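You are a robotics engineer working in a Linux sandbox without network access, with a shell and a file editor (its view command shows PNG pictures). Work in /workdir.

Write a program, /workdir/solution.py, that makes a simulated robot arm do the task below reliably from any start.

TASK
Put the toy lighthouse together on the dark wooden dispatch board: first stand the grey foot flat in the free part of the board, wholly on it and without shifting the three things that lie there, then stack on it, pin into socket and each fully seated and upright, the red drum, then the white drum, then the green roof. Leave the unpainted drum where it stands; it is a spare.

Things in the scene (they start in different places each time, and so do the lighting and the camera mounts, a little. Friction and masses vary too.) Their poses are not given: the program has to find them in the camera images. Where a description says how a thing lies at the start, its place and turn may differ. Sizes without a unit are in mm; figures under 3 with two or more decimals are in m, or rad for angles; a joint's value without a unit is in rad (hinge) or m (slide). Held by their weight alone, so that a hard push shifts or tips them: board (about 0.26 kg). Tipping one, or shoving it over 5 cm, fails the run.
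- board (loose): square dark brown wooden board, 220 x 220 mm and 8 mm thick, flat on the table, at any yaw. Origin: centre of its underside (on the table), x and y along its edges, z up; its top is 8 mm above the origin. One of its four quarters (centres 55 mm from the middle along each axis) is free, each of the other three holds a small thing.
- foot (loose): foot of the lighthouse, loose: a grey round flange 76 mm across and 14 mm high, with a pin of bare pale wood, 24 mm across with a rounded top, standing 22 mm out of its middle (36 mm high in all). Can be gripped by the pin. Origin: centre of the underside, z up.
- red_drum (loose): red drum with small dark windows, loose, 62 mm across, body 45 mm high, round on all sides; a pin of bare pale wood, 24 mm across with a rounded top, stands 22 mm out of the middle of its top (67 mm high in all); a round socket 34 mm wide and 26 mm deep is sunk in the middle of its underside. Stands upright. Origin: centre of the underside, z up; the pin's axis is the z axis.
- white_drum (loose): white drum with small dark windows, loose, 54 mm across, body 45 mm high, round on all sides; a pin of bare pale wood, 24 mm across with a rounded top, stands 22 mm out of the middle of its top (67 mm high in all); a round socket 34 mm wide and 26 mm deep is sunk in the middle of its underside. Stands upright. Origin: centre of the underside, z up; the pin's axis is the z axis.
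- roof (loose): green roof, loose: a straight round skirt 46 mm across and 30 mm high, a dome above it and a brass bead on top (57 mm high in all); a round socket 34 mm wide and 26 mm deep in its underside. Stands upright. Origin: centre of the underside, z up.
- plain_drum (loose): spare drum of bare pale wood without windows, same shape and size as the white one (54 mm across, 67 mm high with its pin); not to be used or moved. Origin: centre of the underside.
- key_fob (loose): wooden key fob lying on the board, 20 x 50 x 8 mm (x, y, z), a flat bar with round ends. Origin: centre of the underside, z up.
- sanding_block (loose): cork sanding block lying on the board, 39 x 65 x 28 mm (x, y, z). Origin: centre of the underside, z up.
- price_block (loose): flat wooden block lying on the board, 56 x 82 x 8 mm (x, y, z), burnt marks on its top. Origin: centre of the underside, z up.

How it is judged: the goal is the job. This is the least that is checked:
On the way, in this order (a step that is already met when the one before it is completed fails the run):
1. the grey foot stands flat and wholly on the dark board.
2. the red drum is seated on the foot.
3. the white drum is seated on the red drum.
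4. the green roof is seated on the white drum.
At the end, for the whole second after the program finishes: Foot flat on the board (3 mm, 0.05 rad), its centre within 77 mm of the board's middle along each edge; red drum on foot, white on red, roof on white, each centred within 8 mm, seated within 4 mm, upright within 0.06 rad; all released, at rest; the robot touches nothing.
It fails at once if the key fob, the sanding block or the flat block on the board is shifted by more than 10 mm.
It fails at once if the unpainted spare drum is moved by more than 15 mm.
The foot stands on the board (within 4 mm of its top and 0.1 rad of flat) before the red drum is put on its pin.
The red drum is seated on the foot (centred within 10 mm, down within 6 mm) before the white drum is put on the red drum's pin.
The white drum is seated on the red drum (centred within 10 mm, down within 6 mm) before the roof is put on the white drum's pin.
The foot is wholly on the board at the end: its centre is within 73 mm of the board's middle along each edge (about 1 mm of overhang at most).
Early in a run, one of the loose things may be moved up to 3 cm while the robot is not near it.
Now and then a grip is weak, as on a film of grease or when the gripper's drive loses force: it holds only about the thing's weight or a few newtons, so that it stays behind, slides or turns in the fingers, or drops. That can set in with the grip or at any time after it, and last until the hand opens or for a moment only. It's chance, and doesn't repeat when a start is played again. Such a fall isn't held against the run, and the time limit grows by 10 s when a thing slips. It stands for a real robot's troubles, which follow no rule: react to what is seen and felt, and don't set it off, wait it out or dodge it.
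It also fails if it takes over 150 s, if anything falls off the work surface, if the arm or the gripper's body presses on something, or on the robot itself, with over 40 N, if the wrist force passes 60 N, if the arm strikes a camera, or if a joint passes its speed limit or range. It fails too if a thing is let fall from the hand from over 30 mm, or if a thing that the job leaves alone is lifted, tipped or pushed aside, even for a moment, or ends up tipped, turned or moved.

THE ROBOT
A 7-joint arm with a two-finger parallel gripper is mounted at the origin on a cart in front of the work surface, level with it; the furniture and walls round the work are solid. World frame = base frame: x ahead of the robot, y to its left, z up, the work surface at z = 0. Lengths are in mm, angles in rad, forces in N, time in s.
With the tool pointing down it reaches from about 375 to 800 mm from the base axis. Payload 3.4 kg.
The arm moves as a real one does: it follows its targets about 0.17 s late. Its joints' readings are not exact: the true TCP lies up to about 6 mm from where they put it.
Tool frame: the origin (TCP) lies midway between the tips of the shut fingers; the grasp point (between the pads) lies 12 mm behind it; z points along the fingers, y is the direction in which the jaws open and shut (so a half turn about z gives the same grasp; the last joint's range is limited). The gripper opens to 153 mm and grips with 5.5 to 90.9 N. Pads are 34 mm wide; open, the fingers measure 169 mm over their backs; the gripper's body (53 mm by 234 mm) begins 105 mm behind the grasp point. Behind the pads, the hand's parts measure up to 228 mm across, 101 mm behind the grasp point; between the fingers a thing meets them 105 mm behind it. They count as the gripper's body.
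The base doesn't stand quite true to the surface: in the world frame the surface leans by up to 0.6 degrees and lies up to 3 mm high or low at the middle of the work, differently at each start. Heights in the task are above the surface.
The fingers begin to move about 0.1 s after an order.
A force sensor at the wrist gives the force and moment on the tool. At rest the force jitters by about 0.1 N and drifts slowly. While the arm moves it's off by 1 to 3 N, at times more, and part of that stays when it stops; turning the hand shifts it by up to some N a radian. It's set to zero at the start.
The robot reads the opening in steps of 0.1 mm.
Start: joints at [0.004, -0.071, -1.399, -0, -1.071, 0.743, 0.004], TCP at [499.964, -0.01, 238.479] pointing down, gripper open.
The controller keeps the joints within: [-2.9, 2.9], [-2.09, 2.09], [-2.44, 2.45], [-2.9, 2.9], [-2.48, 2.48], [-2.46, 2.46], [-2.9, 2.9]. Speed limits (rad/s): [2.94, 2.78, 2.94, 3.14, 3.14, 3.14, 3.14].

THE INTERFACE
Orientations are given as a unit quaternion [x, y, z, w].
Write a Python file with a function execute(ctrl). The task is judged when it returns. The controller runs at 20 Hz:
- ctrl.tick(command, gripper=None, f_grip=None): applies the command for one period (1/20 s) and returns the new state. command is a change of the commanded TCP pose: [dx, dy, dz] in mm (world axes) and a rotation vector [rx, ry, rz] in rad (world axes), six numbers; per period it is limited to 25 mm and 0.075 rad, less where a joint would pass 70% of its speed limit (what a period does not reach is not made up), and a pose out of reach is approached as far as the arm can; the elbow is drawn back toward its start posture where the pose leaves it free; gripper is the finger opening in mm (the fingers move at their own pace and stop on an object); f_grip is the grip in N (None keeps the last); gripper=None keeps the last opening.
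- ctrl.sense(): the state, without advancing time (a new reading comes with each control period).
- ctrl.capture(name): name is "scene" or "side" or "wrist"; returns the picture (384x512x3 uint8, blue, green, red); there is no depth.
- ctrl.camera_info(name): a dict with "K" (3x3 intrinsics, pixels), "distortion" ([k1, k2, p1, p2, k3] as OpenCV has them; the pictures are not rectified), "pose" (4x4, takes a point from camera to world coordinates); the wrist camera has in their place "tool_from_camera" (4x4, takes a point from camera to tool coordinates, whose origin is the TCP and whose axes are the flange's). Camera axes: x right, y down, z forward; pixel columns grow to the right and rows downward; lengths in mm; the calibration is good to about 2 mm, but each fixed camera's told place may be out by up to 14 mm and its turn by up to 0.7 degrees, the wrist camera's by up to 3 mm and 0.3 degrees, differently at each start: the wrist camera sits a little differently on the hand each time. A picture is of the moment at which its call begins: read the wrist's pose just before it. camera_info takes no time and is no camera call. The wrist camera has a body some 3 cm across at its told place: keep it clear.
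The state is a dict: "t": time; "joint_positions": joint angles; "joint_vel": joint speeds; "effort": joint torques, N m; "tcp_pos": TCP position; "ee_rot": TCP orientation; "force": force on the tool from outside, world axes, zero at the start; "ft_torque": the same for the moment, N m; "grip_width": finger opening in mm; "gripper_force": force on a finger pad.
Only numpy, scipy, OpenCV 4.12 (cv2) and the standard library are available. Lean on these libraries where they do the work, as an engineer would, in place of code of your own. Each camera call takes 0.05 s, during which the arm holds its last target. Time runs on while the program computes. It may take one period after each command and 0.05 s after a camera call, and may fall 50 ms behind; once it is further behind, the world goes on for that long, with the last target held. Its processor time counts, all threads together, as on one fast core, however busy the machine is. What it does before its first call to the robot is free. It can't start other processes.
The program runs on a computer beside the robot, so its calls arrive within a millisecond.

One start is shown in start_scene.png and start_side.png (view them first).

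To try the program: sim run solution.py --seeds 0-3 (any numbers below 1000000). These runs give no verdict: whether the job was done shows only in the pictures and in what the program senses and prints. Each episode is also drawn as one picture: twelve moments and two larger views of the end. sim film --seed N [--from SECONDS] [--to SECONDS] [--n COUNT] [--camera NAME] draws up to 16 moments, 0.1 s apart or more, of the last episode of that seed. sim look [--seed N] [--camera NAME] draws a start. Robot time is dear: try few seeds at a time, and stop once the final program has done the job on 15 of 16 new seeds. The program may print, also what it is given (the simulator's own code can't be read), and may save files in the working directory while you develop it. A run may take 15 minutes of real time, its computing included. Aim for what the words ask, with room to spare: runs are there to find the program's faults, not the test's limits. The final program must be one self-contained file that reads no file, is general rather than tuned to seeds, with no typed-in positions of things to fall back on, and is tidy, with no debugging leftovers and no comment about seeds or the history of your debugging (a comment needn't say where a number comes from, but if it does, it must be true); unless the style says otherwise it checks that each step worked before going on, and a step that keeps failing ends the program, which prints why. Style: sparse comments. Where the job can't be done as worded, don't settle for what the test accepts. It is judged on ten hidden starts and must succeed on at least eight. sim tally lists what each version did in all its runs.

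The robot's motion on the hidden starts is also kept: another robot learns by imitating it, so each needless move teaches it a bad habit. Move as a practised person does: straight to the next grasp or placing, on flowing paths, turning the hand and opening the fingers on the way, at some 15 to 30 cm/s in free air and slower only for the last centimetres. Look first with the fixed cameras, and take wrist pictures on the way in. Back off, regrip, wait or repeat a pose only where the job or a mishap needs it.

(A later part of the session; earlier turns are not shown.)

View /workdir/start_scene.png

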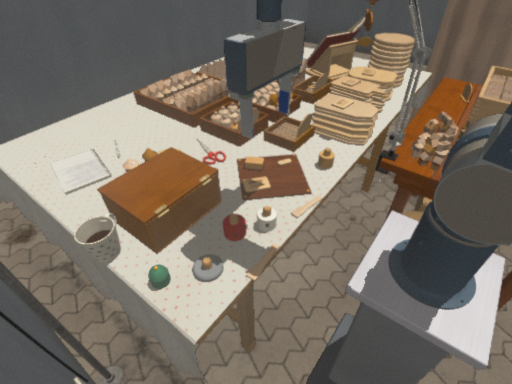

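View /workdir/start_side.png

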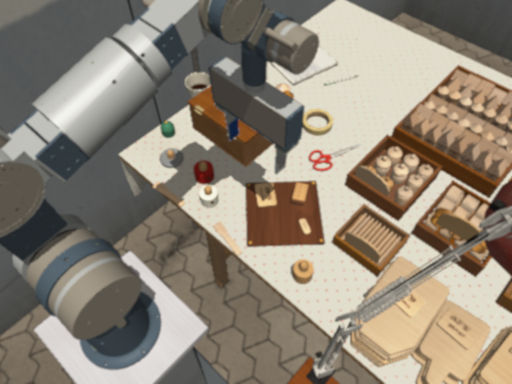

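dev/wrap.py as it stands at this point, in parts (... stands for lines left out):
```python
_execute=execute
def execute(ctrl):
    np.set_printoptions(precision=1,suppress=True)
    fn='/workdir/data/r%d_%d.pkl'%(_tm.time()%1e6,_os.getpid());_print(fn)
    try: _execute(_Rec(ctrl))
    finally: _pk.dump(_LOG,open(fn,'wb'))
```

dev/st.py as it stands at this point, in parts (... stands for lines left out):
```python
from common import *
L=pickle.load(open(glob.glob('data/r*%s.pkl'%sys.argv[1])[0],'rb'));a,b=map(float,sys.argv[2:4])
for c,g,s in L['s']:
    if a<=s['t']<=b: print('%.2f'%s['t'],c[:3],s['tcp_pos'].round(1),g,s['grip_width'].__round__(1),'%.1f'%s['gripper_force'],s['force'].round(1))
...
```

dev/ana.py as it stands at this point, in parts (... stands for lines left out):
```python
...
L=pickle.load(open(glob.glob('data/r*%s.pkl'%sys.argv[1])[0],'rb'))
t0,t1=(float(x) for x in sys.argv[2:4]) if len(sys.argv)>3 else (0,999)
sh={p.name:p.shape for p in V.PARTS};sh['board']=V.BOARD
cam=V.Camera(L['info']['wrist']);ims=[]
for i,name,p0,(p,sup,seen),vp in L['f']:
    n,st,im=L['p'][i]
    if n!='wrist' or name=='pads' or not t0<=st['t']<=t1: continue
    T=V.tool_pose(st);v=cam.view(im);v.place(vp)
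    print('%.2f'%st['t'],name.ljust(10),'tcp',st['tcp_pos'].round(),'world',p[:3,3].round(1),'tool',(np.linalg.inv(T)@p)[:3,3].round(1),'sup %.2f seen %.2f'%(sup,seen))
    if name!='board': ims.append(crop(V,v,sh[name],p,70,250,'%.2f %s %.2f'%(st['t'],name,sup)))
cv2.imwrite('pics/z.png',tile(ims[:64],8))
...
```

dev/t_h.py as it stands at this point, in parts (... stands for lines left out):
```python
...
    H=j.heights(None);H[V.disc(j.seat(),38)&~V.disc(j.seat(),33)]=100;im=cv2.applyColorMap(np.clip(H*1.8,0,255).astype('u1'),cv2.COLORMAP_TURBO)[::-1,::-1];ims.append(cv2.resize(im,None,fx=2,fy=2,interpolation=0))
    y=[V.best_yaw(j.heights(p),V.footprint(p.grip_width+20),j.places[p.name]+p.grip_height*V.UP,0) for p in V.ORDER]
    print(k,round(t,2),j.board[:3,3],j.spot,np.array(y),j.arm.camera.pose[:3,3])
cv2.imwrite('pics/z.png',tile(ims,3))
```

```bash
cd /workdir; cp solution.py dev/v2.py; cat > solution.py <<'E'
"""Stacks the toy lighthouse in the free quarter of the dispatch board.

Lengths are in mm. Positions are in the arm's frame, with z measured from the bench.
A hand target is (x, y, z, yaw, lean); at zero lean the fingers point straight down.
"""
from collections import namedtuple

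import cv2
import numpy as np
from scipy.integrate import cumulative_trapezoid
from scipy.ndimage import grey_closing, map_coordinates, maximum_filter
from scipy.optimize import least_squares
from scipy.spatial import KDTree
from scipy.spatial.transform import Rotation

cv2.setNumThreads(1)

UP = np.array([0.0, 0.0, 1.0])
BOARD_HALF, BOARD_TOP, TALLEST_ON_BOARD = 110.0, 8.0, 28.0
TALLEST = 135.0  # height given to clutter that no camera sees over
HEADROOM = 12.0
SEARCH_SPAN = 38.0  # how far from its last known place a thing is sought
PERIOD = 0.05
SPEED, LIFT_SPEED, CREEP_SPEED, ACCELERATION = 250.0, 175.0, 11.0, 850.0
TRAVEL = np.array([1, 1, 1, 200, 260])  # mm of travel that a unit of each target coordinate counts as
MAX_LEAN = 1.08
GRIP_FORCE, TOUCH_FORCE, BUMP_FORCE = 15.0, 2.5, 12.0
ATTEMPTS = 6


class Failure(Exception):
    """The job cannot go on."""


class Mishap(Exception):
    """A step went wrong and may be tried again."""


class Bump(Mishap):
    pass


class Loss(Mishap):
    pass


def ramp(x, zero, one):
    return np.clip((x - zero) / (one - zero), 0, 1)


def frame(position, rotvec=(0, 0, 0)):
    pose = np.eye(4)
    pose[:3, :3] = cv2.Rodrigues(np.asarray(rotvec, float))[0]
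    pose[:3, 3] = position
    return pose


def apply(pose, points):
    return points @ pose[:3, :3].T + pose[:3, 3]


def lattice(*axes):
    return np.stack(np.meshgrid(*axes, indexing="ij"), -1)


def level_distance(a, b):
    return np.linalg.norm(a[..., :2] - b[..., :2], axis=-1)


def tilt(pose):
    return np.arccos(np.clip(pose[2, 2], -1, 1))


# ---------------------------------------------------------------- shapes and colours

# A shape is a list of convex solids, each a cloud of points with a colour.
Solid = namedtuple("Solid", "points colour")
Part = namedtuple("Part", "name shape radius body height grip_width grip_height")


def turned(profile, colour):
    a = np.linspace(0, 2 * np.pi, 48, endpoint=False)
    rings = [np.c_[r * np.cos(a), r * np.sin(a), np.full_like(a, z)] for r, z in profile]
    return Solid(np.vstack(rings), colour)


def cuboid(x, y, z, colour=None):
    return Solid(lattice(x, y, z).reshape(-1, 3).astype(float), colour)


def cloud(shape):
    return np.vstack([solid.points for solid in shape])


def pin(z):
    return turned([(12, z), (12, z + 17), (10.5, z + 19.5), (7, z + 22)], "pale")


def drum(name, radius, colour):
    shape = [turned([(radius - 0.3, 0), (radius - 0.3, 45)], colour), pin(45)]
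    return Part(name, shape, radius, body=45, height=67, grip_width=2 * radius, grip_height=18)


FOOT = Part("foot", [turned([(37.6, 0), (37.6, 10), (33.6, 14)], "neutral"), pin(14)],
            radius=38, body=14, height=36, grip_width=24, grip_height=20)
RED = drum("red drum", 31, "red")
WHITE = drum("white drum", 27, "neutral")
SPARE = drum("spare drum", 27, "pale")
ROOF = Part("roof", [turned([(22.7, 0), (22.7, 30), (20, 37), (15, 44), (6, 50)], "green"),
                     turned([(2.3, 49.3), (3.7, 50.8), (4.2, 52.8), (3.7, 54.8), (2.3, 56.3)], "pale")],
            radius=23, body=30, height=57, grip_width=46, grip_height=13)
ORDER = (FOOT, RED, WHITE, ROOF)
PARTS = ORDER + (SPARE,)
BOARD = [cuboid((-BOARD_HALF, BOARD_HALF), (-BOARD_HALF, BOARD_HALF), (0, BOARD_TOP), "brown")]

# What the hand hides from the wrist camera and from the fixed cameras, in the tool frame.
HAND_FROM_WRIST = [cuboid((-21, 21), (-118, 118), (-170, -117))]
HAND_FROM_AFAR = [cuboid((-34, 34), (-122, 122), (-215, -110)), cuboid((-70, 70), (-70, 70), (-480, -200))]


def pads(opening):
    return [cuboid((-15.2, 15.2), side * (opening / 2 + np.array([-0.7, 3.2])), (-62.7, -5.3), "blue")
            for side in (-1, 1)]


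def fingers(opening):
    def section(side, z, back):
        return cuboid((-19, 19), side * (opening / 2 + np.array([-2, back])), [z])

    return [Solid(cloud([section(side, 2, 10), section(side, -113, 20)]), None) for side in (-1, 1)]


def likeness(colour, tint):
    """How well a tint (log brightness, log red/green, log green/blue) fits a colour, 0 to 1."""
    u, v = tint[..., 1], tint[..., 2]
    if colour == "red":
        return ramp(u - 1.3 * v, 0.2, 0.45)
    if colour == "green":
        return ramp(u, -0.1, -0.22) * ramp(v, -0.02, 0.06)
    if colour == "blue":
        return ramp(v, -0.15, -0.3)
    if colour == "pale":
        return ramp(v, 0.07, 0.17) * ramp(v - u, -0.1, 0.02) * ramp(u, 0.48, 0.36) * ramp(u, -0.08, 0)
    if colour == "brown":
        return ramp(u, 0.12, 0.24) * ramp(v, 0.06, 0.15)
    return ramp(np.hypot(u, v), 0.24, 0.12)


# ---------------------------------------------------------------- fitting shapes to pictures

CELL = 4.0
XS, YS = np.arange(280, 780, CELL), np.arange(-560, 560, CELL)
CELLS = lattice(XS, YS)
IN_REACH = (np.abs(np.linalg.norm(CELLS, axis=-1) - 585) < 235) & (CELLS[..., 0] > 335)

Outline = namedtuple("Outline", "points normals colours")
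Fit = namedtuple("Fit", "pose support seen")


class View:
    """An undistorted picture with its white-balanced tints, its camera pose and a mask of what is clear."""

    def __init__(self, image, K, pose):
        self.image, self.K = image, K
        self.place(pose)
        pixels = image[::8, ::8].reshape(-1, 3)
        cloth = np.median(pixels[np.argsort(pixels.min(1))[-len(pixels) // 12:]], 0)
        levels = np.log(np.arange(256)[:, None, None] / cloth + 0.04).astype(np.float32)
        self.tint = cv2.transform(cv2.LUT(image, levels), np.array([[0.1, 0.1, 0.1], [0, -1, 1], [-1, 1, 0]]))
        self.clear = np.ones(image.shape[:2], np.uint8)

    def place(self, pose):
        self.pose, self.eye = pose, pose[:3, 3]
        self.matrix = self.K @ np.linalg.inv(pose)[:3]

    def project(self, points):
        return cv2.perspectiveTransform(points.reshape(-1, 1, 3), self.matrix).reshape(*points.shape[:-1], 2)

    def hide(self, shape, pose, margin=2):
        for solid in shape:
            hull = cv2.convexHull(self.project(apply(pose, solid.points)).round().astype(np.int32))
            cv2.fillConvexPoly(self.clear, hull, 0)
            cv2.polylines(self.clear, [hull], True, 0, 2 * margin)

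    def on_cells(self, layer, z):
        """A layer of the picture as it lies over the bench's cells at height z."""
        cell = np.array([[0, CELL, XS[0]], [CELL, 0, YS[0]], [0, 0, z], [0, 0, 1]])
        return cv2.warpPerspective(layer, self.matrix @ cell, (len(YS), len(XS)),
                                   flags=cv2.INTER_LINEAR | cv2.WARP_INVERSE_MAP)

    def colour_map(self, colour, z):
        return likeness(colour, self.on_cells(self.tint, z))


class Camera:
    def __init__(self, ctrl, name):
        self.ctrl, self.name = ctrl, name
        info = ctrl.camera_info(name)
        self.K = np.array(info["K"], float)
        self.pose = np.array(info["tool_from_camera" if name == "wrist" else "pose"], float)
        self.maps = cv2.initUndistortRectifyMap(self.K, np.array(info["distortion"], float), None,
                                                self.K, (512, 384), cv2.CV_16SC2)

    def capture(self, mount=np.eye(4)):
        image = cv2.remap(self.ctrl.capture(self.name), *self.maps, cv2.INTER_LINEAR,
                          borderMode=cv2.BORDER_REPLICATE)
        return View(image, self.K, mount @ self.pose)


def sample(layer, pixels):
    return cv2.remap(layer, pixels.astype(np.float32), None, cv2.INTER_LINEAR)


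def outline(view, shape, pose, count):
    """Points (in the shape's frame) and outward picture normals along the silhouettes of the solids."""
    points, normals, colours = np.zeros((0, 3)), np.zeros((0, 2)), np.zeros(0, object)
    for solid in sorted(shape, key=lambda s: -np.linalg.norm(apply(pose, s.points.mean(0)) - view.eye)):
        pixels = view.project(apply(pose, solid.points)).astype(np.float32)
        hull = cv2.convexHull(pixels, returnPoints=False).ravel()
        if len(points):
            behind = view.project(apply(pose, points)).tolist()
            keep = np.array([cv2.pointPolygonTest(pixels[hull], p, True) < -2 for p in behind])
            points, normals, colours = points[keep], normals[keep], colours[keep]
        hull = np.r_[hull, hull[0]]
        sides = np.diff(pixels[hull], axis=0)
        lengths = np.linalg.norm(sides, axis=1)
        run = np.r_[0, np.cumsum(lengths)]
        n = int(np.clip(run[-1] / 2, 3, count))
        at = (np.arange(n) + 0.5) * run[-1] / n
        side = np.searchsorted(run, at) - 1
        points = np.r_[points, np.column_stack([np.interp(at, run, c) for c in solid.points[hull].T])]
        normals = np.r_[normals, sides[side, ::-1] * (1, -1) / lengths[side, None]]
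        colours = np.r_[colours, np.full(n, solid.colour, object)]
    return Outline(points, normals, colours)


def in_sight(view, shape, pose):
    """The share of the shape's outline that the view shows."""
    return sample(view.clear, view.project(apply(pose, outline(view, shape, pose, 16).points))[None]).mean()


def colour_fit(colours, tints):
    fit = np.zeros(tints.shape[:-1], np.float32)
    for colour in set(colours):
        fit[colours == colour] = likeness(colour, tints[colours == colour])
    return fit


def match(view, shape, pose, slack, shifts=np.zeros((1, 3))):
    """Score, 0 to 1, of the shape at each shift: its colour inside the outline and an edge across it."""
    line = outline(view, shape, pose, 32)
    pixels = view.project(apply(pose, line.points)[:, None] + shifts)
    reach = max(1.3, slack * view.K[0, 0] / np.linalg.norm(pose[:3, 3] - view.eye))
    inside, outside = (sample(view.tint, pixels + s * reach * line.normals[:, None]) for s in (-1, 1))
    edge = np.tanh(np.linalg.norm(inside - outside, axis=-1) / 0.15)
    score = colour_fit(line.colours, inside) * (0.25 + 0.75 * edge)
    return np.where(sample(view.clear, pixels), score, 0.3).mean(0)


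def search(views, shape, pose, span, step):
    """The best score and pose among the level shifts of the shape within span."""
    offsets = np.arange(-(span // step), span // step + 1) * step
    shifts = lattice(offsets, offsets, [0]).reshape(-1, 3)
    shifts = shifts[np.linalg.norm(shifts, axis=1) <= span]
    scores = np.mean([match(view, shape, pose, 0.8 * step, shifts) for view in views], 0)
    return float(scores.max()), frame(shifts[scores.argmax()]) @ pose


def find_edges(view, line, pixels, reach):
    """Offset along each normal to the likeliest edge, its weight, and whether it is in the clear."""
    offsets = np.arange(-reach - 2, reach + 2.1, 0.5)
    probes = pixels[:, None] + offsets[:, None] * line.normals[:, None]
    image, tint = sample(view.image, probes).astype(np.float32), sample(view.tint, probes)
    slope = np.linalg.norm(image[:, 6:-2] - image[:, 2:-6], axis=-1)
    change = np.tanh(np.linalg.norm(tint[:, 8:] - tint[:, :-8], axis=-1) / 0.25)
    weight = change * (0.1 + 0.9 * colour_fit(line.colours, tint[:, :-8])) * np.minimum(slope / 20, 1)
    offsets, rows = offsets[4:-4], np.arange(len(pixels))
    weight *= (slope == maximum_filter(slope, (1, 3))) & (np.abs(offsets) < reach)
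    best = (weight * slope ** 0.25 * (1 - 0.4 * (offsets / reach) ** 2)).argmax(1)
    near = (best[:, None] + np.arange(-2, 3)).clip(0, len(offsets) - 1)
    mass = np.maximum(slope[rows[:, None], near] - 0.6 * slope[rows, best, None], 0) + 1e-6
    seen = sample(view.clear, probes[:, 2:-2]).all(1)
    return (mass * offsets[near]).sum(1) / mass.sum(1), weight[rows, best] * seen, seen


def refine(view, shape, pose, doubt, reaches=(4, 2.5), count=48):
    """Fits the outline to the edges; doubt is the prior spread of the shift and the turn (0: fixed)."""
    doubt = np.asarray(doubt, float)
    free = doubt > 0

    def moved(x):
        change = np.zeros(6)
        change[free] = x * doubt[free]
        return frame(pose[:3, 3] + change[:3], change[3:]) @ frame(-pose[:3, 3]) @ pose

    def gaps(x):
        return ((view.project(apply(moved(x), line.points)) - pixels) * line.normals).sum(1) - offset

    x = np.zeros(free.sum())
    for reach in reaches:
        line = outline(view, shape, moved(x), count)
        pixels = view.project(apply(moved(x), line.points))
        offset, weight, seen = find_edges(view, line, pixels, reach)
        x = least_squares(lambda x: np.r_[weight * gaps(x), 0.5 * x], x, loss="soft_l1",
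                          f_scale=0.1 * reach, ftol=1e-3, max_nfev=12).x
    support = ((np.abs(gaps(x)) < 1) & (weight > 0.25)).sum() / max(seen.sum(), 1)
    return Fit(moved(x), support, seen.mean())


def locate(view, part, pose, span, doubt, least_seen=0.45):
    """The part's pose within span of where it is expected, or None."""
    if in_sight(view, part.shape, pose) < least_seen:
        return None
    score, start = search([view], part.shape, pose, span, 3.0 if span > 12 else 1.5)
    fit = refine(view, part.shape, start, doubt)
    good = score > 0.42 and fit.support > 0.4 and fit.seen > least_seen
    return fit.pose if good and abs(fit.pose[2, 3] - pose[2, 3]) < 14 else None


def resting_poses(part, spot):
    """The ways a part may lie at a spot after a fall: upright, askew or on its side."""
    for angle, count in ((0, 1), (0.2, 6), (np.pi / 2, 0 if part is FOOT else 16)):
        for heading in np.linspace(0, 2 * np.pi, count, endpoint=False):
            turn = frame(0, (angle * np.cos(heading), angle * np.sin(heading), 0))
            middle, lowest = apply(turn, UP * part.body / 2), apply(turn, cloud(part.shape))[:, 2].min()
            yield frame(spot - np.r_[middle[:2], lowest]) @ turn


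def likely_poses(views, part, spot, span):
    found = [search(views, part.shape, pose, span, 4.5) for pose in resting_poses(part, spot)]
    return sorted(found, key=lambda option: -option[0])


def locate_fallen(view, part, spot, span):
    """The pose of a part that lies somehow within span of a spot, or None."""
    def merit(fit):
        return match(view, part.shape, fit.pose, 1.5)[0] * (0.5 + 0.5 * fit.support) * (fit.seen > 0.6)

    best = max((refine(view, part.shape, pose, (4, 4, 5, 0.12, 0.12, 0.12), (8, 5, 3, 2.5))
                for _, pose in likely_poses([view], part, spot, span)[:5]), key=merit)
    if merit(best) < (0.42 if part.shape[0].colour == "neutral" else 0.55):
        return None
    return best.pose if tilt(best.pose) > 0.06 else frame(best.pose[:3, 3])


# ---------------------------------------------------------------- surveying the bench

def averaged(layer, mask):
    return cv2.filter2D(layer, -1, mask.astype(np.float32) / mask.sum())


def kernel_cells(radius):
    offsets = np.arange(-(radius // CELL), radius // CELL + 1) * CELL
    return lattice(offsets, offsets)


def ring(inner, outer):
    radius = np.linalg.norm(kernel_cells(outer), axis=-1)
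    return (radius >= inner) & (radius <= outer)


def disc(position, radius):
    return level_distance(CELLS, position) < radius


def best_cells(score, count):
    score = averaged(score * IN_REACH, ring(0, CELL))
    peaks = (score == maximum_filter(score, 11)) & (score > 0)
    return CELLS[peaks][np.argsort(-score[peaks])[:count]]


def find_board(views):
    """Rough pose of the board: a square of wood with bare cloth round it."""
    cloth, wood = (np.mean([v.colour_map(colour, BOARD_TOP) for v in views], 0) for colour in ("neutral", "brown"))
    options = []
    for yaw in np.arange(0, np.pi / 2, np.pi / 40):
        extent = np.abs(kernel_cells(180) @ frame(0, yaw * UP)[:2, :2]).max(-1) - BOARD_HALF
        score = averaged(wood - cloth, extent < 0) + 2 * averaged(cloth, (extent > 4) & (extent < 24))
        score *= IN_REACH
        options.append((score.max(), frame(np.r_[CELLS.reshape(-1, 2)[score.argmax()], 0], yaw * UP)))
    return max(options, key=lambda option: option[0])[1]


def fit_board(view, pose, height_doubt=0):
    _, start = search([view], BOARD, pose, SEARCH_SPAN, 4.0)
    return refine(view, BOARD, start, (5, 5, height_doubt, 0, 0, 0.04), (8, 4, 2.5), 100)


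def read_board(wrist, views, board):
    """In the board's frame: the points covered by things, and the roomiest spot of the free quarter."""
    offsets = np.arange(-99, 100, 2.0)
    points = lattice(offsets, offsets, [BOARD_TOP + 8])[:, :, 0]
    paleness, weight = 0.0, 1e-6
    for view in [wrist] + views:
        pixels = view.project(apply(board, points))
        redness, seen = sample(view.tint, pixels)[..., 1], sample(view.clear, pixels) > 0
        trust = seen * (3 if view is wrist else 1)
        paleness += trust * ramp(redness / np.median(redness), 0.85, 0.55)
        weight += trust
    paleness = cv2.morphologyEx(paleness / weight, cv2.MORPH_OPEN, np.ones((5, 5)))
    things = points[paleness > 0.45]
    quarter = min(lattice((-1, 1), (-1, 1)).reshape(-1, 2),
                  key=lambda sides: paleness[(np.abs(points[..., :2] - 55 * sides) < 36).all(-1)].sum())
    spots = lattice(*np.outer(quarter, np.arange(48, 62, 2.0)), [BOARD_TOP]).reshape(-1, 3)
    room = np.minimum(KDTree(things[:, :2]).query(spots[:, :2])[0], BOARD_HALF - np.abs(spots[:, :2]).max(1))
    return things, spots[room.argmax()]


def candidates(views, part):
    """Likely places of an upright part, from its colours at their heights."""
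    colour, score = part.shape[0].colour, 1.0
    for view in views:
        if part is ROOF:
            seen = averaged(view.colour_map(colour, 25), ring(0, 18))
        else:
            seen = averaged(view.colour_map("pale", part.body + 12), ring(0, 9))
            seen *= averaged(view.colour_map(colour, part.body), ring(16, part.radius - 2)) ** 2
        if part is SPARE:
            seen *= averaged(view.colour_map("neutral", 30), ring(44, 56))
        score = score * (0.02 + maximum_filter(seen, 3))
    return best_cells(score, 5)


def find_parts(views):
    """Position of each part; the best matches go first, and two parts never share a place."""
    options = []
    for part in PARTS:
        for place in candidates(views, part):
            scores, poses = zip(*(search([v], part.shape, frame(np.r_[place, 0]), 12, 2.4) for v in views))
            options.append((np.mean(scores), part.name, np.mean(poses, 0)[:3, 3]))
    found = {}
    for score, name, position in sorted(options, key=lambda option: -option[0]):
        if name not in found and score > 0.25 and all(level_distance(position, p) > 45 for p in found.values()):
            found[name] = position
    return found


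def clutter_heights(views):
    """Upper bound on the height of what stands in each cell: space is empty where cloth shows through it."""
    heights = np.full(CELLS.shape[:2], TALLEST, np.float32)
    for view in views:
        brightness, u, v = cv2.split(cv2.medianBlur(view.tint, 5))
        bleached_wood = (brightness > -0.03) & (v - np.minimum(u, 0) > 0.07)
        cloth = ((np.hypot(u, v) < 0.14) & ~bleached_wood) * view.clear
        cloth = cv2.morphologyEx(cloth, cv2.MORPH_OPEN, np.ones((3, 3)))
        for z in np.arange(0, TALLEST, 10):
            heights[(view.on_cells(cloth, z) > 0) & (heights > z)] = z
    return heights


def changes(before, after):
    """For each cell, how much the pictures differ just above the bench."""
    maps = [new.on_cells(np.tanh(np.linalg.norm(new.tint - old.tint, axis=-1) / 0.2) ** 2, 22)
            for old, new in zip(before, after)]
    return np.prod([0.05 + averaged(m, ring(0, 22)) for m in maps], 0)


# ---------------------------------------------------------------- planning moves

def orientation(targets):
    return Rotation.from_euler("yz", np.stack([np.pi + targets[..., 4], targets[..., 3]], -1))


def upright_target(position, yaw):
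    return np.r_[position, yaw, 0.0]


class Stroke:
    """A smooth change of the hand target over time."""

    def __init__(self, change, speed=SPEED, push=ACCELERATION, braking=ACCELERATION, start=0.0):
        self.change, self.start = change, start
        self.length = max(np.linalg.norm(change * TRAVEL), 0.01)
        speed = min(speed, np.sqrt(4 * self.length / np.pi / (1 / push + 1 / braking)))
        rise, fall = np.pi * speed / 2 / push, np.pi * speed / 2 / braking
        self.duration = self.length / speed + (rise + fall) / 2
        self.times = np.linspace(0, self.duration, 80)
        pace = ramp(self.times, 0, rise) * ramp(self.times, self.duration, self.duration - fall)
        run = cumulative_trapezoid(np.sin(np.pi / 2 * pace) ** 2, initial=0)
        self.shares = run / run[-1]

    @property
    def end(self):
        return self.start + self.duration

    def share(self, t):
        return np.interp(t - self.start, self.times, self.shares)

    def at(self, t):
        return np.multiply.outer(self.share(t), self.change)


class Route:
    """Up, across and down, overlapping as far as floor (the least height along the way) allows."""

    def __init__(self, origin, goal, floor=None, arch=0.0, landing_speed=LIFT_SPEED):
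        self.origin, self.goal = origin.copy(), goal.copy()
        if floor is None:
            floor = np.full(2, min(origin[2], goal[2]) - 1)
        top, vertical = max(floor.max() + arch, origin[2], goal[2]), np.eye(5)[2]
        self.up = Stroke((top - origin[2]) * vertical, LIFT_SPEED)
        self.across = Stroke((goal - origin) * (1 - vertical))
        self.down = Stroke((goal[2] - top) * vertical, landing_speed, 600.0, 350.0, start=np.inf)
        times = np.arange(0, self.up.duration + self.across.duration + self.down.duration + 0.2, PERIOD / 2)

        def is_clear():
            share = self.across.share(times)
            under_way = np.minimum(share, 1 - share) * self.across.length > 3
            least = np.interp(share, np.linspace(0, 1, len(floor)), floor)
            return (self.at(times)[:, 2] >= least - 0.01)[under_way].all()

        while not is_clear():
            self.across.start += PERIOD
        self.down.start = max(self.up.end - 0.1, self.across.end - self.down.duration, 0)
        while not is_clear():
            self.down.start += PERIOD
        self.end = max(self.up.end, self.across.end, self.down.end)
        # The gate is the moment at which the hand is about to go down among things.
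        self.gate = min(times[self.at(times)[:, 2] >= floor[-1] - HEADROOM / 2].max(initial=0), self.end)

    def at(self, t):
        return self.origin + self.up.at(t) + self.across.at(t) + self.down.at(t)


def hand_points(opening):
    """Points on the fingers, the gripper's body, the camera and the wrist, in the tool frame."""
    sides = np.array([[-1], [1]])
    return cloud([cuboid((-17, 0, 17), (sides * (opening / 2 + np.array([0, 8]))).ravel(), [0]),
                  cuboid((-17, 0, 17), (sides * (opening / 2 + np.array([0, 14]))).ravel(), (-45, -80)),
                  cuboid((-27, 0, 27), np.linspace(-117, 117, 14), (-113, -165, -215)),
                  cuboid((-90, -55), (-15, 25), (-185, -230)),
                  cuboid((-70, 0, 70), (-70, 0, 70), (-280, -350, -420))])


def least_heights(heights, points, targets, margin):
    """For each target, the TCP height at which the points would touch something."""
    grown = cv2.dilate(heights, ring(0, margin + 1).astype(np.uint8))
    offsets = points @ orientation(targets).as_matrix().transpose(0, 2, 1)
    cells = (targets[:, None, :2] + offsets[..., :2] - CELLS[0, 0]) / CELL
    under = map_coordinates(grown, np.moveaxis(cells, -1, 0), order=0, mode="nearest")
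    return (under - offsets[..., 2]).max(1)


def best_target(heights, points, targets, present, cost=0.0):
    """The target that leaves the hand most room and is well within reach, for the least movement."""
    wrist = targets[:, :3] - 330 * orientation(targets).apply(UP)
    cost = cost + np.linalg.norm((targets - present)[:, 3:], axis=1) + 0.5 * np.abs(targets[:, 3])
    cost += level_distance(targets, present) / 300 + 40 * ramp(np.linalg.norm(wrist[:, :2], axis=1), 400, 330)
    for margin, weight in ((0, 20), (4, 10), (8, 4), (12, 2), (20, 0.6)):
        cost += weight * ramp(least_heights(heights, points, targets, margin) - targets[:, 2], -8, 2)
    return targets[cost.argmin()]


def grasps(part, pose, yaw):
    """Targets from which the part can be gripped, and a cost for each."""
    axis = pose[:3, 2]
    if tilt(pose) < 0.8:
        yaws = np.r_[yaw, np.linspace(-1.5, 1.5, 31)]
        along, across = (axis[0] * np.cos(yaws + a) + axis[1] * np.sin(yaws + a) for a in (0, np.pi / 2))
        heights = part.grip_height + 30 * np.abs(across)
        return np.c_[pose[:3, 3] + np.outer(heights, axis), yaws, np.arctan2(along, axis[2])], 15 * np.abs(across)
    # The further the hand leans toward a toppled part's top now, the less it must lean to stand it up.
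    heading = np.arctan2(axis[1], axis[0])
    targets = np.array([(0, 0, 0, heading + k * np.pi, lean * (-1) ** k) for k in (-1, 0, 1)
                        for lean in (0, 0.26, 0.52, 0.78) if abs(heading + k * np.pi) < 2])
    targets[:, :3] = apply(pose, min(30, part.body - 4) * UP) + 7 * orientation(targets).apply(UP)
    return targets, 8 * (0.78 - np.abs(targets[:, 4]))


# ---------------------------------------------------------------- the arm

class Arm:
    def __init__(self, ctrl):
        self.ctrl, self.camera = ctrl, Camera(ctrl, "wrist")
        self.bench = 0.0
        self.read(ctrl.sense())
        self.target = upright_target(self.position, 0)
        self.turn = orientation(self.target)
        self.opening = self.width

    def read(self, state):
        self.position = state["tcp_pos"] - self.bench * UP
        self.pose = frame(self.position, Rotation.from_quat(state["ee_rot"]).as_rotvec())
        self.force, self.width, self.pad_force = np.array(state["force"]), state["grip_width"], state["gripper_force"]

    def measure_from(self, bench):
        self.bench = bench
        self.target[2] -= bench
        self.read(self.ctrl.sense())

    def command(self, target):
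        step = target[:3] - self.target[:3]
        twist = (orientation(target) * self.turn.inv()).as_rotvec()
        step /= max(1, np.linalg.norm(step) / 24)
        twist /= max(1, np.linalg.norm(twist) / 0.074)
        self.read(self.ctrl.tick(np.r_[step, twist], self.opening, GRIP_FORCE))
        self.target = np.r_[self.target[:3] + step, target[3:]]
        self.turn = Rotation.from_rotvec(twist) * self.turn

    def settle(self):
        """Lets the arm come to rest and takes over its pose if it could not reach the target."""
        for _ in range(5):
            self.command(self.target)
        turn = Rotation.from_matrix(self.pose[:3, :3])
        if np.linalg.norm(self.position - self.target[:3]) > 6 or (turn * self.turn.inv()).magnitude() > 0.04:
            self.target[:3], self.turn = self.position, turn

    def look(self, mask_fingers=True):
        self.read(self.ctrl.sense())
        view = self.camera.capture(self.pose)
        view.hide(HAND_FROM_WRIST + (fingers(self.width) if mask_fingers else []), self.pose)
        return view

    def calibrate_camera(self):
        """Corrects the camera's place on the hand from where it sees the pads; returns that picture."""
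        view = self.look(mask_fingers=False)
        fit = refine(view, pads(self.width), self.pose, (4, 4, 4, 0, 0, 0), (9, 4, 2.5))
        if fit.support > 0.6:
            self.camera.pose = np.linalg.inv(fit.pose) @ view.pose
            view.place(self.pose @ self.camera.pose)
        view.hide(fingers(self.width), self.pose)
        return view

    def move_fingers(self, opening):
        self.opening = opening
        for tick in range(30):
            before = self.width
            self.command(self.target)
            if abs(self.width - opening) < 4 or (tick > 2 and abs(self.width - before) < 0.4):
                return

    def check_force(self):
        if np.linalg.norm(self.force) > BUMP_FORCE:
            raise Bump("the hand met something")

    def follow(self, route, opening=None, watch=None, feel=None):
        """Runs a route. watch(view) gives a better goal or None; the route waits at its gate for one."""
        clock, rate, elapsed, next_look, looked = 0.0, 1.0, 0.0, 0.3, False
        goal, corrections, sighted, misses = route.goal, [], watch is None, 0

        def target():
            return route.at(clock) + sum(c.at(elapsed) for c in corrections)

        try:
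            while not sighted or clock < route.gate or np.linalg.norm((goal - self.target) * TRAVEL) > 0.8:
                to_gate = route.gate - clock
                correcting = max([c.end for c in corrections], default=0) - elapsed
                waiting = not sighted or 0 < to_gate < correcting - 0.1
                rate = min(1, rate + 0.2, to_gate / 0.25 if waiting else 1)
                looking = bool(watch) and elapsed >= next_look and (not sighted or clock < route.end - 0.4)
                # A picture holds the arm for a period, which the periods on either side make up.
                step = PERIOD * (1 + 0.5 * looked + 0.5 * looking)
                clock, elapsed, looked = clock + rate * step, elapsed + step, looking
                if opening and clock >= route.across.start:
                    self.opening = opening
                self.command(target())
                if feel:
                    feel()
                if looking:
                    next_look = elapsed + 0.3
                    better = watch(self.look())
                    if better is not None:
                        corrections.append(Stroke(better - goal, 160.0, 450.0, 450.0, elapsed))
                        goal, sighted = better, True
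                    elif not sighted and to_gate < 0.1:
                        misses += 1
                        if misses > 2:
                            raise Mishap("the wrist camera does not see it")
        except Bump:
            self.command(np.r_[self.position + 3 * UP, self.target[3:]])
            raise
        except Mishap as mishap:
            # Brake without sinking any further, and rise from a part that has fallen under the fingers.
            height = self.position[2]
            for slowed in (0.65, 0.35, 0.1):
                clock += rate * slowed * PERIOD
                height += 6 * isinstance(mishap, Loss)
                self.command(np.maximum(target(), (-np.inf, -np.inf, height, -np.inf, -np.inf)))
            raise

    def lower_until_touch(self, place, lowest):
        """Creeps down over place until the load is borne; False if that is not felt by the height lowest."""
        free = self.force[2]
        while self.force[2] - free < TOUCH_FORCE and self.force[2] < 2 * TOUCH_FORCE:
            if self.target[2] < lowest:
                return False
            drift = np.clip(0.15 * (place[:2] - self.position[:2]), -0.3, 0.3)
            self.command(self.target + np.r_[drift, -CREEP_SPEED * PERIOD, 0, 0])
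        self.command(np.r_[self.target[:2], self.position[2] - 0.5, self.target[3:]])
        return True


# ---------------------------------------------------------------- what is where

class Bench:
    """The board, the parts and the clutter, found by the cameras and kept up to date."""

    def __init__(self, ctrl, arm):
        self.arm = arm
        self.cameras = [Camera(ctrl, name) for name in ("scene", "side")]
        self.stack = []
        views = self.overview()
        wrist = arm.calibrate_camera()
        fit = fit_board(wrist, find_board(views), height_doubt=4)
        if fit.support < 0.6:
            raise Failure("the board was not found")
        arm.measure_from(fit.pose[2, 3])
        self.board = frame(-arm.bench * UP) @ fit.pose
        wrist.place(frame(-arm.bench * UP) @ wrist.pose)
        # The fixed cameras are shifted to agree with the wrist camera on where the board lies.
        for camera, view in zip(self.cameras, views):
            camera.pose = frame(self.board[:3, 3] - fit_board(view, self.board).pose[:3, 3]) @ camera.pose
            view.place(camera.pose)
        self.first_views, self.lookout = views, arm.target.copy()
        self.things, self.spot = read_board(wrist, views, self.board)
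        self.homes = find_parts(views)
        clutter, near_known = clutter_heights(views + [wrist]), self.on_board(CELLS, 20)
        for part in PARTS:
            if part.name not in self.homes:
                raise Failure(f"the {part.name} was not found")
            clutter[disc(self.homes[part.name], part.radius + 10)] = 0
            near_known |= disc(self.homes[part.name], part.radius + 30)
        clutter[self.on_board(CELLS, 4) | (near_known & (clutter < 100))] = 0
        self.clutter = grey_closing(clutter, 13)
        self.poses = {name: frame(home) for name, home in self.homes.items()}

    def overview(self):
        views = [camera.capture() for camera in self.cameras]
        for view in views:
            view.hide(HAND_FROM_AFAR + fingers(self.arm.width), self.arm.pose, 5)
        return views

    def position(self, part):
        return self.poses[part.name][:3, 3]

    def on_board(self, points, margin=0):
        return np.abs((points[..., :2] - self.board[:2, 3]) @ self.board[:2, :2]).max(-1) < BOARD_HALF + margin

    def ground(self, point):
        return np.r_[point[:2], BOARD_TOP * self.on_board(point)]

    def heights(self, without=None):
        heights = self.clutter.copy()
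        heights[self.on_board(CELLS)] = BOARD_TOP
        cells = ((apply(self.board, self.things)[:, :2] - CELLS[0, 0]) / CELL).round().astype(int)
        heights[tuple(cells.clip(0, np.array(heights.shape) - 1).T)] = BOARD_TOP + TALLEST_ON_BOARD
        for part in PARTS:
            for solid in part.shape if part is not without else ():
                points = apply(self.poses[part.name], solid.points)
                hull = cv2.convexHull(((points[:, :2] - CELLS[0, 0]) / CELL)[:, ::-1].round().astype(np.int32))
                heights = np.maximum(heights, cv2.fillConvexPoly(np.zeros_like(heights), hull, points[:, 2].max()))
        return heights

    def seat(self):
        """Where the underside of the next part belongs."""
        if not self.stack:
            return apply(self.board, self.spot)
        return self.position(self.stack[-1]) + self.stack[-1].body * UP

    def is_seat(self, pose):
        error = pose[:3, 3] - self.seat()
        return np.linalg.norm(error[:2]) < 7.5 and abs(error[2]) < 7 and tilt(pose) < 0.1

    def hide_others(self, view, part):
        for other in PARTS:
            if other is not part:
                view.hide(other.shape, self.poses[other.name])

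    def track_neighbours(self, view, part):
        for other in PARTS:
            pose = self.poses[other.name]
            if other is not part and other not in self.stack and in_sight(view, other.shape, pose) > 0.7:
                score, moved = search([view], other.shape, pose, SEARCH_SPAN, 4.0)
                if score > max(0.6, match(view, other.shape, pose, 3.2)[0] + 0.15):
                    self.poses[other.name] = moved

    def track_seat(self, view):
        if not self.stack:
            if in_sight(view, BOARD, self.board) > 0.45:
                fit = fit_board(view, self.board)
                if fit.support > 0.6:
                    self.board = fit.pose
            return
        top, distance = self.stack[-1], level_distance(self.seat(), view.eye)
        pose = locate(view, top, self.poses[top.name], SEARCH_SPAN, (3, 3, 0, 0, 0, 0), 0.6) if distance < 200 else None
        # A view from the side is less exact than the one taken from above on letting go.
        if pose is not None and level_distance(pose[:3, 3], self.position(top)) > 3 + 0.04 * distance:
            shift = frame(pose[:3, 3] - self.position(top))
            for part in self.stack:
                self.poses[part.name] = shift @ self.poses[part.name]

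    def stray_spot(self, part):
        """Where a lost part most likely lies; the arm must stand as it did in the first pictures."""
        views = self.overview()
        changed = changes(self.first_views, views)
        for other in self.stack:
            changed[disc(self.position(other), 50)] = 0
        views.append(self.arm.look())
        for view in views:
            self.hide_others(view, part)
        spots = [*best_cells(changed, 7), self.position(part)]
        _, pose = max((likely_poses(views, part, self.ground(spot), 24)[0] for spot in spots), key=lambda o: o[0])
        return self.ground(apply(pose, UP * part.body / 2))


# ---------------------------------------------------------------- the job

class Job:
    def __init__(self, ctrl):
        self.arm = Arm(ctrl)
        self.bench = Bench(ctrl, self.arm)
        self.grip = None  # the held part's pose in the tool frame

    def is_held(self, part):
        return self.grip is not None and abs(self.arm.width - part.grip_width) < 3

    def track_grip(self, view, part):
        """Updates the held part's pose in the hand, where it may slide or turn, and hides it in the view."""
        view.place(self.arm.camera.pose)
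        shifts = lattice(np.arange(-6, 7, 1.5), [0], np.arange(-10, 29, 2.0)).reshape(-1, 3)
        options = []
        for angle in (0, -0.2, 0.2, -0.45, 0.45):
            pose = frame(-10 * UP, (0, angle, 0)) @ frame(10 * UP) @ self.grip
            scores = match(view, part.shape, pose, 1.5, shifts) - 0.002 * np.linalg.norm(shifts, axis=1)
            options.append((scores.max() - 0.15 * abs(angle), frame(shifts[scores.argmax()]) @ pose))
            if options[0][0] > 0.62:
                break
        fit = refine(view, part.shape, max(options, key=lambda option: option[0])[1], (2, 1, 2, 0, 0.06, 0))
        if abs(tilt(fit.pose) - np.pi) < 0.06:
            fit = refine(view, part.shape, frame(fit.pose[:3, 3], (0, np.pi, 0)), (2, 1, 2, 0, 0, 0))
        if fit.support > 0.5:
            self.grip = fit.pose
        view.hide(part.shape, self.grip, 4)
        view.place(self.arm.pose @ self.arm.camera.pose)

    def load_points(self, part, opening):
        return np.r_[hand_points(opening), apply(self.grip, cloud(part.shape)[::3])]

    def hover(self, part, position, yaw):
        """The target that holds the part upright just above position."""
        lean = np.clip(np.arctan2(self.grip[0, 2], -self.grip[2, 2]), -MAX_LEAN, MAX_LEAN)
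        turn = orientation(np.r_[position, yaw, lean])
        lowest = turn.apply(apply(self.grip, part.shape[0].points))[:, 2].min()
        return np.r_[position - np.r_[turn.apply(self.grip[:3, 3])[:2], lowest - 2.5], yaw, lean]

    def route(self, goal, points, held=None, least=0.0):
        origin = self.arm.target
        if np.linalg.norm(np.delete((goal - origin) * TRAVEL, 2)) < 14:
            return Route(origin, goal)
        floor = least_heights(self.bench.heights(held), points, np.linspace(origin, goal, 80), 12) + HEADROOM
        landing_speed = 70.0 if abs(goal[4]) > 0.06 else LIFT_SPEED
        return Route(origin, goal, np.maximum(floor, least), 10 if held else 22, landing_speed)

    def pick(self, part):
        arm, bench = self.arm, self.bench
        opening = part.grip_width + (26 if part is FOOT else 20)
        expected, sighted = bench.poses[part.name], False
        turning = 0.04 * (tilt(expected) > 0)

        def grasp(present, may_turn):
            targets, cost = grasps(part, bench.poses[part.name], present[3])
            if may_turn:
                return best_target(bench.heights(part), hand_points(opening), targets, present, cost)
            return targets[np.linalg.norm((targets - present)[:, 3:], axis=1).argmin()]

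        def watch(view):
            nonlocal goal, sighted
            far = level_distance(arm.position, goal) > 40
            if far:
                bench.track_neighbours(view, part)
            # Only a view from straight above shows the size, and so the height, well enough.
            doubt = (3, 3, 0, 0, 0, 0) if far else (3, 3, 2, turning, turning, turning)
            pose = locate(view, part, bench.poses[part.name], 9 if sighted and not far else SEARCH_SPAN, doubt)
            if pose is None or abs(pose[2, 3] - expected[2, 3]) > 14:
                return None
            bench.poses[part.name], sighted = pose, True
            goal = grasp(goal, far and not turning)
            return goal

        goal = grasp(arm.target, False)
        at_hand = np.linalg.norm(np.delete((goal - arm.target) * TRAVEL, 2)) < 14 and arm.target[2] < goal[2] + 50
        goal = grasp(arm.target, not at_hand)
        route = self.route(goal, hand_points(max(opening, arm.opening)), least=RED.height + HEADROOM)
        arm.follow(route, opening, None if at_hand else watch, arm.check_force)
        arm.move_fingers(part.grip_width - 10)
        if abs(arm.width - part.grip_width) >= 3:
            raise Mishap(f"the fingers closed to {arm.width:.0f} mm")
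        held = np.linalg.inv(arm.pose) @ bench.poses[part.name]
        self.grip = frame(held[:3, 3] * (1, 0, 1), (0, np.arctan2(held[0, 2], held[2, 2]), 0))
        self.track_grip(arm.look(), part)
        bench.poses[part.name] = arm.pose @ self.grip

    def carry(self, part, destination, yaw):
        """Takes the held part to destination(), which the pictures on the way may update."""
        arm, bench = self.arm, self.bench
        source, grip = arm.target.copy(), self.grip
        on_ground = self.is_resting(part)

        def leaving():
            return on_ground and level_distance(arm.target, source) < min(50, level_distance(arm.target, destination()))

        def watch(view):
            self.track_grip(view, part)
            if leaving() and np.linalg.norm(self.grip[:3, 3] - grip[:3, 3]) > 5:
                raise Mishap("it is sliding in the fingers")
            bench.track_seat(view)
            return self.hover(part, destination(), yaw)

        def feel():
            if not self.is_held(part) or arm.pad_force < 0.02:
                raise Loss("it slipped from the fingers")
            if leaving() and arm.pad_force < GRIP_FORCE / 3:
                raise Mishap("the grip is weak")
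            if not on_ground or np.linalg.norm(arm.position - source[:3]) > 5:
                arm.check_force()

        goal = self.hover(part, destination(), yaw)
        least = source[2] + 20 if on_ground else goal[2] + HEADROOM
        arm.follow(self.route(goal, self.load_points(part, part.grip_width), part, least), None, watch, feel)

    def is_resting(self, part):
        """Whether the held part is still where it was gripped."""
        return np.linalg.norm((self.arm.pose @ self.grip)[:3, 3] - self.bench.position(part)) < 6

    def set_down(self, part, position):
        arm = self.arm
        goal = self.hover(part, position, arm.target[3])
        if not arm.lower_until_touch(goal, goal[2] - 12) and self.is_held(part):
            # In a weak grip the part slides up the pads without the touch being felt.
            self.track_grip(arm.look(), part)
            if (arm.pose @ self.grip)[2, 3] < position[2] - 6:
                raise Mishap("nothing bears it")
        self.bench.poses[part.name] = frame(np.r_[(arm.pose @ self.grip)[:2, 3], position[2]])
        self.let_go(part)

    def let_go(self, part):
        self.grip = None
        self.arm.move_fingers(part.grip_width + 20)

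    def best_placing(self, part, positions, yaws):
        """The position and yaw at which the held part is best set down."""
        arm = self.arm
        options = [(position, yaw) for position in positions for yaw in np.r_[arm.target[3], yaws]]
        targets = np.array([self.hover(part, *option) for option in options])
        best = best_target(self.bench.heights(part), hand_points(part.grip_width + 20), targets, arm.target)
        return options[np.abs(targets - best).sum(1).argmin()]

    def place(self, part):
        bench = self.bench
        _, yaw = self.best_placing(part, [bench.seat()], np.linspace(-1.5, 1.5, 16))
        self.carry(part, bench.seat, yaw)
        self.set_down(part, bench.seat())
        pose = locate(self.arm.look(), part, bench.poses[part.name], 9, (3, 3, 3, 0, 0, 0))
        if pose is None or not bench.is_seat(pose):
            raise Mishap("it is not seated")
        bench.poses[part.name] = pose

    def put_aside(self, part):
        """Stands the held part on a spot of the bench that a part has been taken from."""
        bench = self.bench
        standing = [bench.position(other) for other in PARTS if other is not part]
        vacant = [home for home in bench.homes.values() if level_distance(np.array(standing), home).min() > 75]
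        position, yaw = self.best_placing(part, vacant or [bench.homes[part.name]], np.linspace(-2, 2, 21))
        self.carry(part, lambda: position, yaw)
        self.set_down(part, position)

    def look_down_on(self, spot):
        arm = self.arm
        goal = upright_target(np.r_[spot[:2], max(TALLEST + 15, arm.target[2])], arm.target[3])
        goal[2] = max(goal[2], least_heights(self.bench.heights(), hand_points(120), goal[None], 12)[0] + HEADROOM)
        arm.follow(self.route(goal, hand_points(120), least=TALLEST), feel=arm.check_force)
        arm.opening = 120
        arm.settle()
        return arm.look()

    def find_again(self, part):
        """The part's pose after a mishap: left behind, seated after all, under the hand or further off."""
        arm, bench = self.arm, self.bench
        view = arm.look()
        for guess in (bench.position(part), bench.seat()):
            if level_distance(guess, arm.position) < 60:
                pose = locate(view, part, frame(guess), 9, (3, 3, 3, 0.06, 0.06, 0))
                if pose is not None and tilt(pose) < 0.06 and abs(pose[2, 3] - guess[2]) < 7:
                    return frame(pose[:3, 3])
        spot = bench.ground(arm.position)
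        for last_try in (False, True):
            view = self.look_down_on(spot)
            bench.hide_others(view, part)
            pose = locate_fallen(view, part, spot, 35 if last_try else 85)
            if pose is not None:
                return pose
            if last_try:
                raise Mishap("it is nowhere to be seen")
            arm.follow(self.route(bench.lookout, hand_points(arm.opening), least=TALLEST), 153)
            arm.settle()
            spot = bench.stray_spot(part)

    def recover(self, part):
        arm, bench = self.arm, self.bench
        if self.is_held(part):
            arm.settle()
            self.track_grip(arm.look(), part)
        if self.is_held(part) and not self.is_resting(part) and not bench.is_seat(arm.pose @ self.grip):
            self.put_aside(part)
        self.let_go(part)
        bench.poses[part.name] = self.find_again(part)

    def add_to_stack(self, part):
        bench = self.bench
        for attempt in range(ATTEMPTS):
            try:
                if attempt:
                    self.recover(part)
                if tilt(bench.poses[part.name]) > 0.8:
                    self.pick(part)
                    self.put_aside(part)
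                    self.arm.settle()
                if not bench.is_seat(bench.poses[part.name]):
                    self.pick(part)
                    self.place(part)
                bench.stack.append(part)
                return
            except Mishap as mishap:
                print(f"{part.name}: {mishap}")
        raise Failure(f"the {part.name} could not be seated in {ATTEMPTS} tries")

    def run(self):
        arm, bench = self.arm, self.bench
        for part in ORDER:
            self.add_to_stack(part)
        clear = max(arm.target[2], bench.position(ROOF)[2] + ROOF.height + 20)
        arm.follow(Route(arm.target, np.r_[arm.target[:2], clear, arm.target[3:]]))
        if locate(arm.look(), ROOF, bench.poses[ROOF.name], 6, (3, 3, 3, 0, 0, 0)) is None:
            raise Failure("the roof is no longer seen on the tower")
        if not bench.on_board(bench.position(FOOT), -FOOT.radius):
            raise Failure("the foot has been pushed over the board's edge")


def execute(ctrl):
    try:
        Job(ctrl).run()
        print("The lighthouse stands.")
    except Failure as failure:
        print(f"Stopped: {failure}")
E
cat > dev/wrap.py <<'E'

import pickle as _pk, time as _tm, os as _os
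_LOG={'s':[],'p':[],'f':[],'msg':[]}
class _Rec:
    def __init__(s,c): s.c=c
    def sense(s): return s.c.sense()
    def camera_info(s,n):
        i=s.c.camera_info(n);_LOG.setdefault('info',{})[n]=i;return i
    def capture(s,n):
        st=s.c.sense();im=s.c.capture(n);_LOG['p'].append((n,st,im));return im
    def tick(s,cmd,g=None,f=None):
        st=s.c.tick(cmd,g,f);_LOG['s'].append((np.array(cmd),g,st));return st
_refine=refine
def refine(view,shape,pose,*a,**k):
    f=_refine(view,shape,pose,*a,**k)
    name=next((p.name for p in PARTS if p.shape is shape),'board' if shape is BOARD else 'pads')
    _LOG['f'].append((len(_LOG['p'])-1,name,pose,tuple(f),view.pose));return f
_print=print
def print(*a):
    t=_LOG['s'][-1][2]['t'] if _LOG['s'] else 0
    _print('%.2f'%t,*a)
def _trace(cls,name,fmt):
    f=getattr(cls,name)
    def g(self,*a,**k):
        r=f(self,*a,**k);m=fmt(self,r,*a)
        if m: print(m)
        return r
    setattr(cls,name,g)
_trace(Job,'find_again',lambda s,r,p:'  found %s axis %s'%(r[:3,3],(r[:3,2]*10).round(0)))
_trace(Bench,'stray_spot',lambda s,r,p:'  stray %s'%r)
_trace(Job,'pick',lambda s,r,p:'  picked %s: from home %s yaw/lean %s grip %s %.2f'%(p.name,s.bench.position(p)-s.bench.homes[p.name],s.arm.target[3:],s.grip[:3,3],np.pi-tilt(s.grip)))
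_trace(Job,'place',lambda s,r,p:'  placed %s err %s'%(p.name,s.bench.position(p)-s.bench.seat()))
_trace(Job,'put_aside',lambda s,r,p:'  aside %s'%s.arm.target)
_ts=Bench.track_seat
def _ts2(s,v):
    a=s.seat().copy();_ts(s,v)
    if level_distance(a,s.seat())>3: print('  seat moved',s.seat()-a)
Bench.track_seat=_ts2
_execute=execute
def execute(ctrl):
    np.set_printoptions(precision=1,suppress=True)
    fn='/workdir/data/r%d_%d.pkl'%(_tm.time()%1e6,_os.getpid());_print(fn)
    try: _execute(_Rec(ctrl))
    finally:
        _LOG['p']=[(n,s,cv2.imencode('.jpg',im,[cv2.IMWRITE_JPEG_QUALITY,98,cv2.IMWRITE_JPEG_SAMPLING_FACTOR,cv2.IMWRITE_JPEG_SAMPLING_FACTOR_444])[1]) for n,s,im in _LOG['p']]
        _pk.dump(_LOG,open(fn,'wb'))
E
cat >> dev/common.py <<'E'
def load(k):
    L=pickle.load(open(glob.glob('data/r*%s.pkl'%k)[0],'rb'))
    L['p']=[(n,s,cv2.imdecode(im,1) if im.ndim<3 else im) for n,s,im in L['p']];return L
class Fake:
    def __init__(s,info): s.info=info;s.im={}
    def sense(s): return s.state
    def capture(s,n): return s.im[n]
    def camera_info(s,n): return s.info[n]
def mkview(V,L,i,pose):
    n,st,im=L['p'][i];f=Fake(L['info']);f.im[n]=im;v=V.Camera(f,n).capture();v.place(pose);return v
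E
python3 - <<'E'
s=open('dev/ana.py').read()
s=s.replace("pickle.load(open(glob.glob('data/r*%s.pkl'%sys.argv[1])[0],'rb'))","load(sys.argv[1])").replace("cam=V.Camera(L['info']['wrist']);","")
s=s.replace("T=V.tool_pose(st);v=cam.view(im);v.place(vp)","v=mkview(V,L,i,vp)").replace("'tool',(np.linalg.inv(T)@p)[:3,3].round(1)","'axis',p[:3,2]")
open('dev/ana.py','w').write(s)
s=open('dev/st.py').read().replace("pickle.load(open(glob.glob('data/r*%s.pkl'%sys.argv[1])[0],'rb'))","load(sys.argv[1])");open('dev/st.py','w').write(s)
s=open('dev/drop.py').read().replace("self.seat()","self.bench.seat()");open('dev/drop.py','w').write(s)
E
cat > dev/t_h.py <<'E'
from common import *
import solution as V
ims=[]
for k,d in enumerate(starts()):
    c=Fake({n:d[n][1] for n in('scene','side','wrist')});c.im={n:d[n][0] for n in c.info};c.state=d['state']
    t=time.process_time();J=V.Job(c);j=J.bench;t=time.process_time()-t
    H=j.heights();H[V.disc(j.seat(),38)&~V.disc(j.seat(),33)]=100;im=cv2.applyColorMap(np.clip(H*1.8,0,255).astype('u1'),cv2.COLORMAP_TURBO)[::-1,::-1];ims.append(cv2.resize(im,None,fx=2,fy=2,interpolation=0))
    t2=time.process_time()
    y=[V.best_target(j.heights(p),V.hand_points(p.grip_width+20),V.grasps(p,j.poses[p.name],0)[0],J.arm.target)[3] for p in V.ORDER]
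    print(k,round(t,2),round((time.process_time()-t2)/4,3),j.spot[:2],np.array(y),np.array([j.homes[p.name][:2] for p in V.PARTS]).round().ravel())
cv2.imwrite('pics/z.png',tile(ims,3))
E
python3 dev/t_h.py
```

```text
0 0.34 0.006 [-48.  48.] [ 0.   0.   0.  -0.1] [ 431.  394.  422.  215.  496.  141.  496.  326.  394. -285.]
1 0.32 0.005 [-48. -48.] [0.  0.  0.  0.1] [ 433.  301.  450.  188.  512.  408.  517.  249.  422. -254.]
2 0.31 0.005 [-48. -48.] [0. 0. 0. 0.] [ 402. -232.  412.  374.  516.  351.  455.   90.  485.  181.]
3 0.3 0.005 [48. 48.] [0. 0. 0. 0.] [ 386. -207.  412.   89.  408.  311.  424.  209.  509.  212.]
4 0.3 0.005 [ 52. -48.] [0. 0. 0. 0.] [ 414.  376.  418.  104.  383. -198.  509.  211.  429.  212.]
5 0.31 0.006 [-48. -48.] [-0.2  0.   0.   0. ] [ 460. -304.  508.  137.  470.  234.  477.  376.  409.  328.]
6 0.31 0.005 [ 48. -48.] [0. 0. 0. 0.] [ 506.  194.  477.  410.  422. -314.  501.  289.  418.  107.]
7 0.33 0.005 [-48. -48.] [0.  0.1 0.2 0. ] [ 436.  124.  446.  337.  498.  420.  476.  216.  404. -332.]
8 0.31 0.005 [-48.  48.] [0. 0. 0. 0.] [ 447.  388.  482.  113.  433. -254.  483.  206.  413.  299.]
9 0.3 0.006 [-50.  48.] [0. 0. 0. 0.] [ 412.  112.  484.  263.  423. -314.  382.  388.  469.  408.]
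10 0.32 0.005 [-48.  48.] [ 0.   0.   0.  -0.1] [ 506.  134.  424.  330.  511.  307.  536.  426.  417. -303.]
11 0.32 0.006 [-48. -48.] [0.  0.6 0.  0. ] [ 423.  140.  387. -337.  495.  368.  503.  257.  426.  300.]
12 0.31 0.005 [-48. -48.] [ 0.   0.  -0.3 -0.3] [ 442.  118.  462. -278.  383.  408.  422.  330.  481.  248.]
13 0.31 0.005 [ 48. -48.] [ 0.   0.  -0.1 -0.2] [ 400. -191.  492.  131.  531.  408.  469.  280.  418.  349.]
14 0.31 0.006 [-48.  48.] [0. 0. 0. 0.] [ 467.  284.  420. -232.  508.  416.  460.  157.  402.   87.]
15 0.31 0.005 [-48. -52.] [0. 0. 0. 0.] [ 437. -311.  500.  163.  415.  247.  449.  354.  529.  401.]
```

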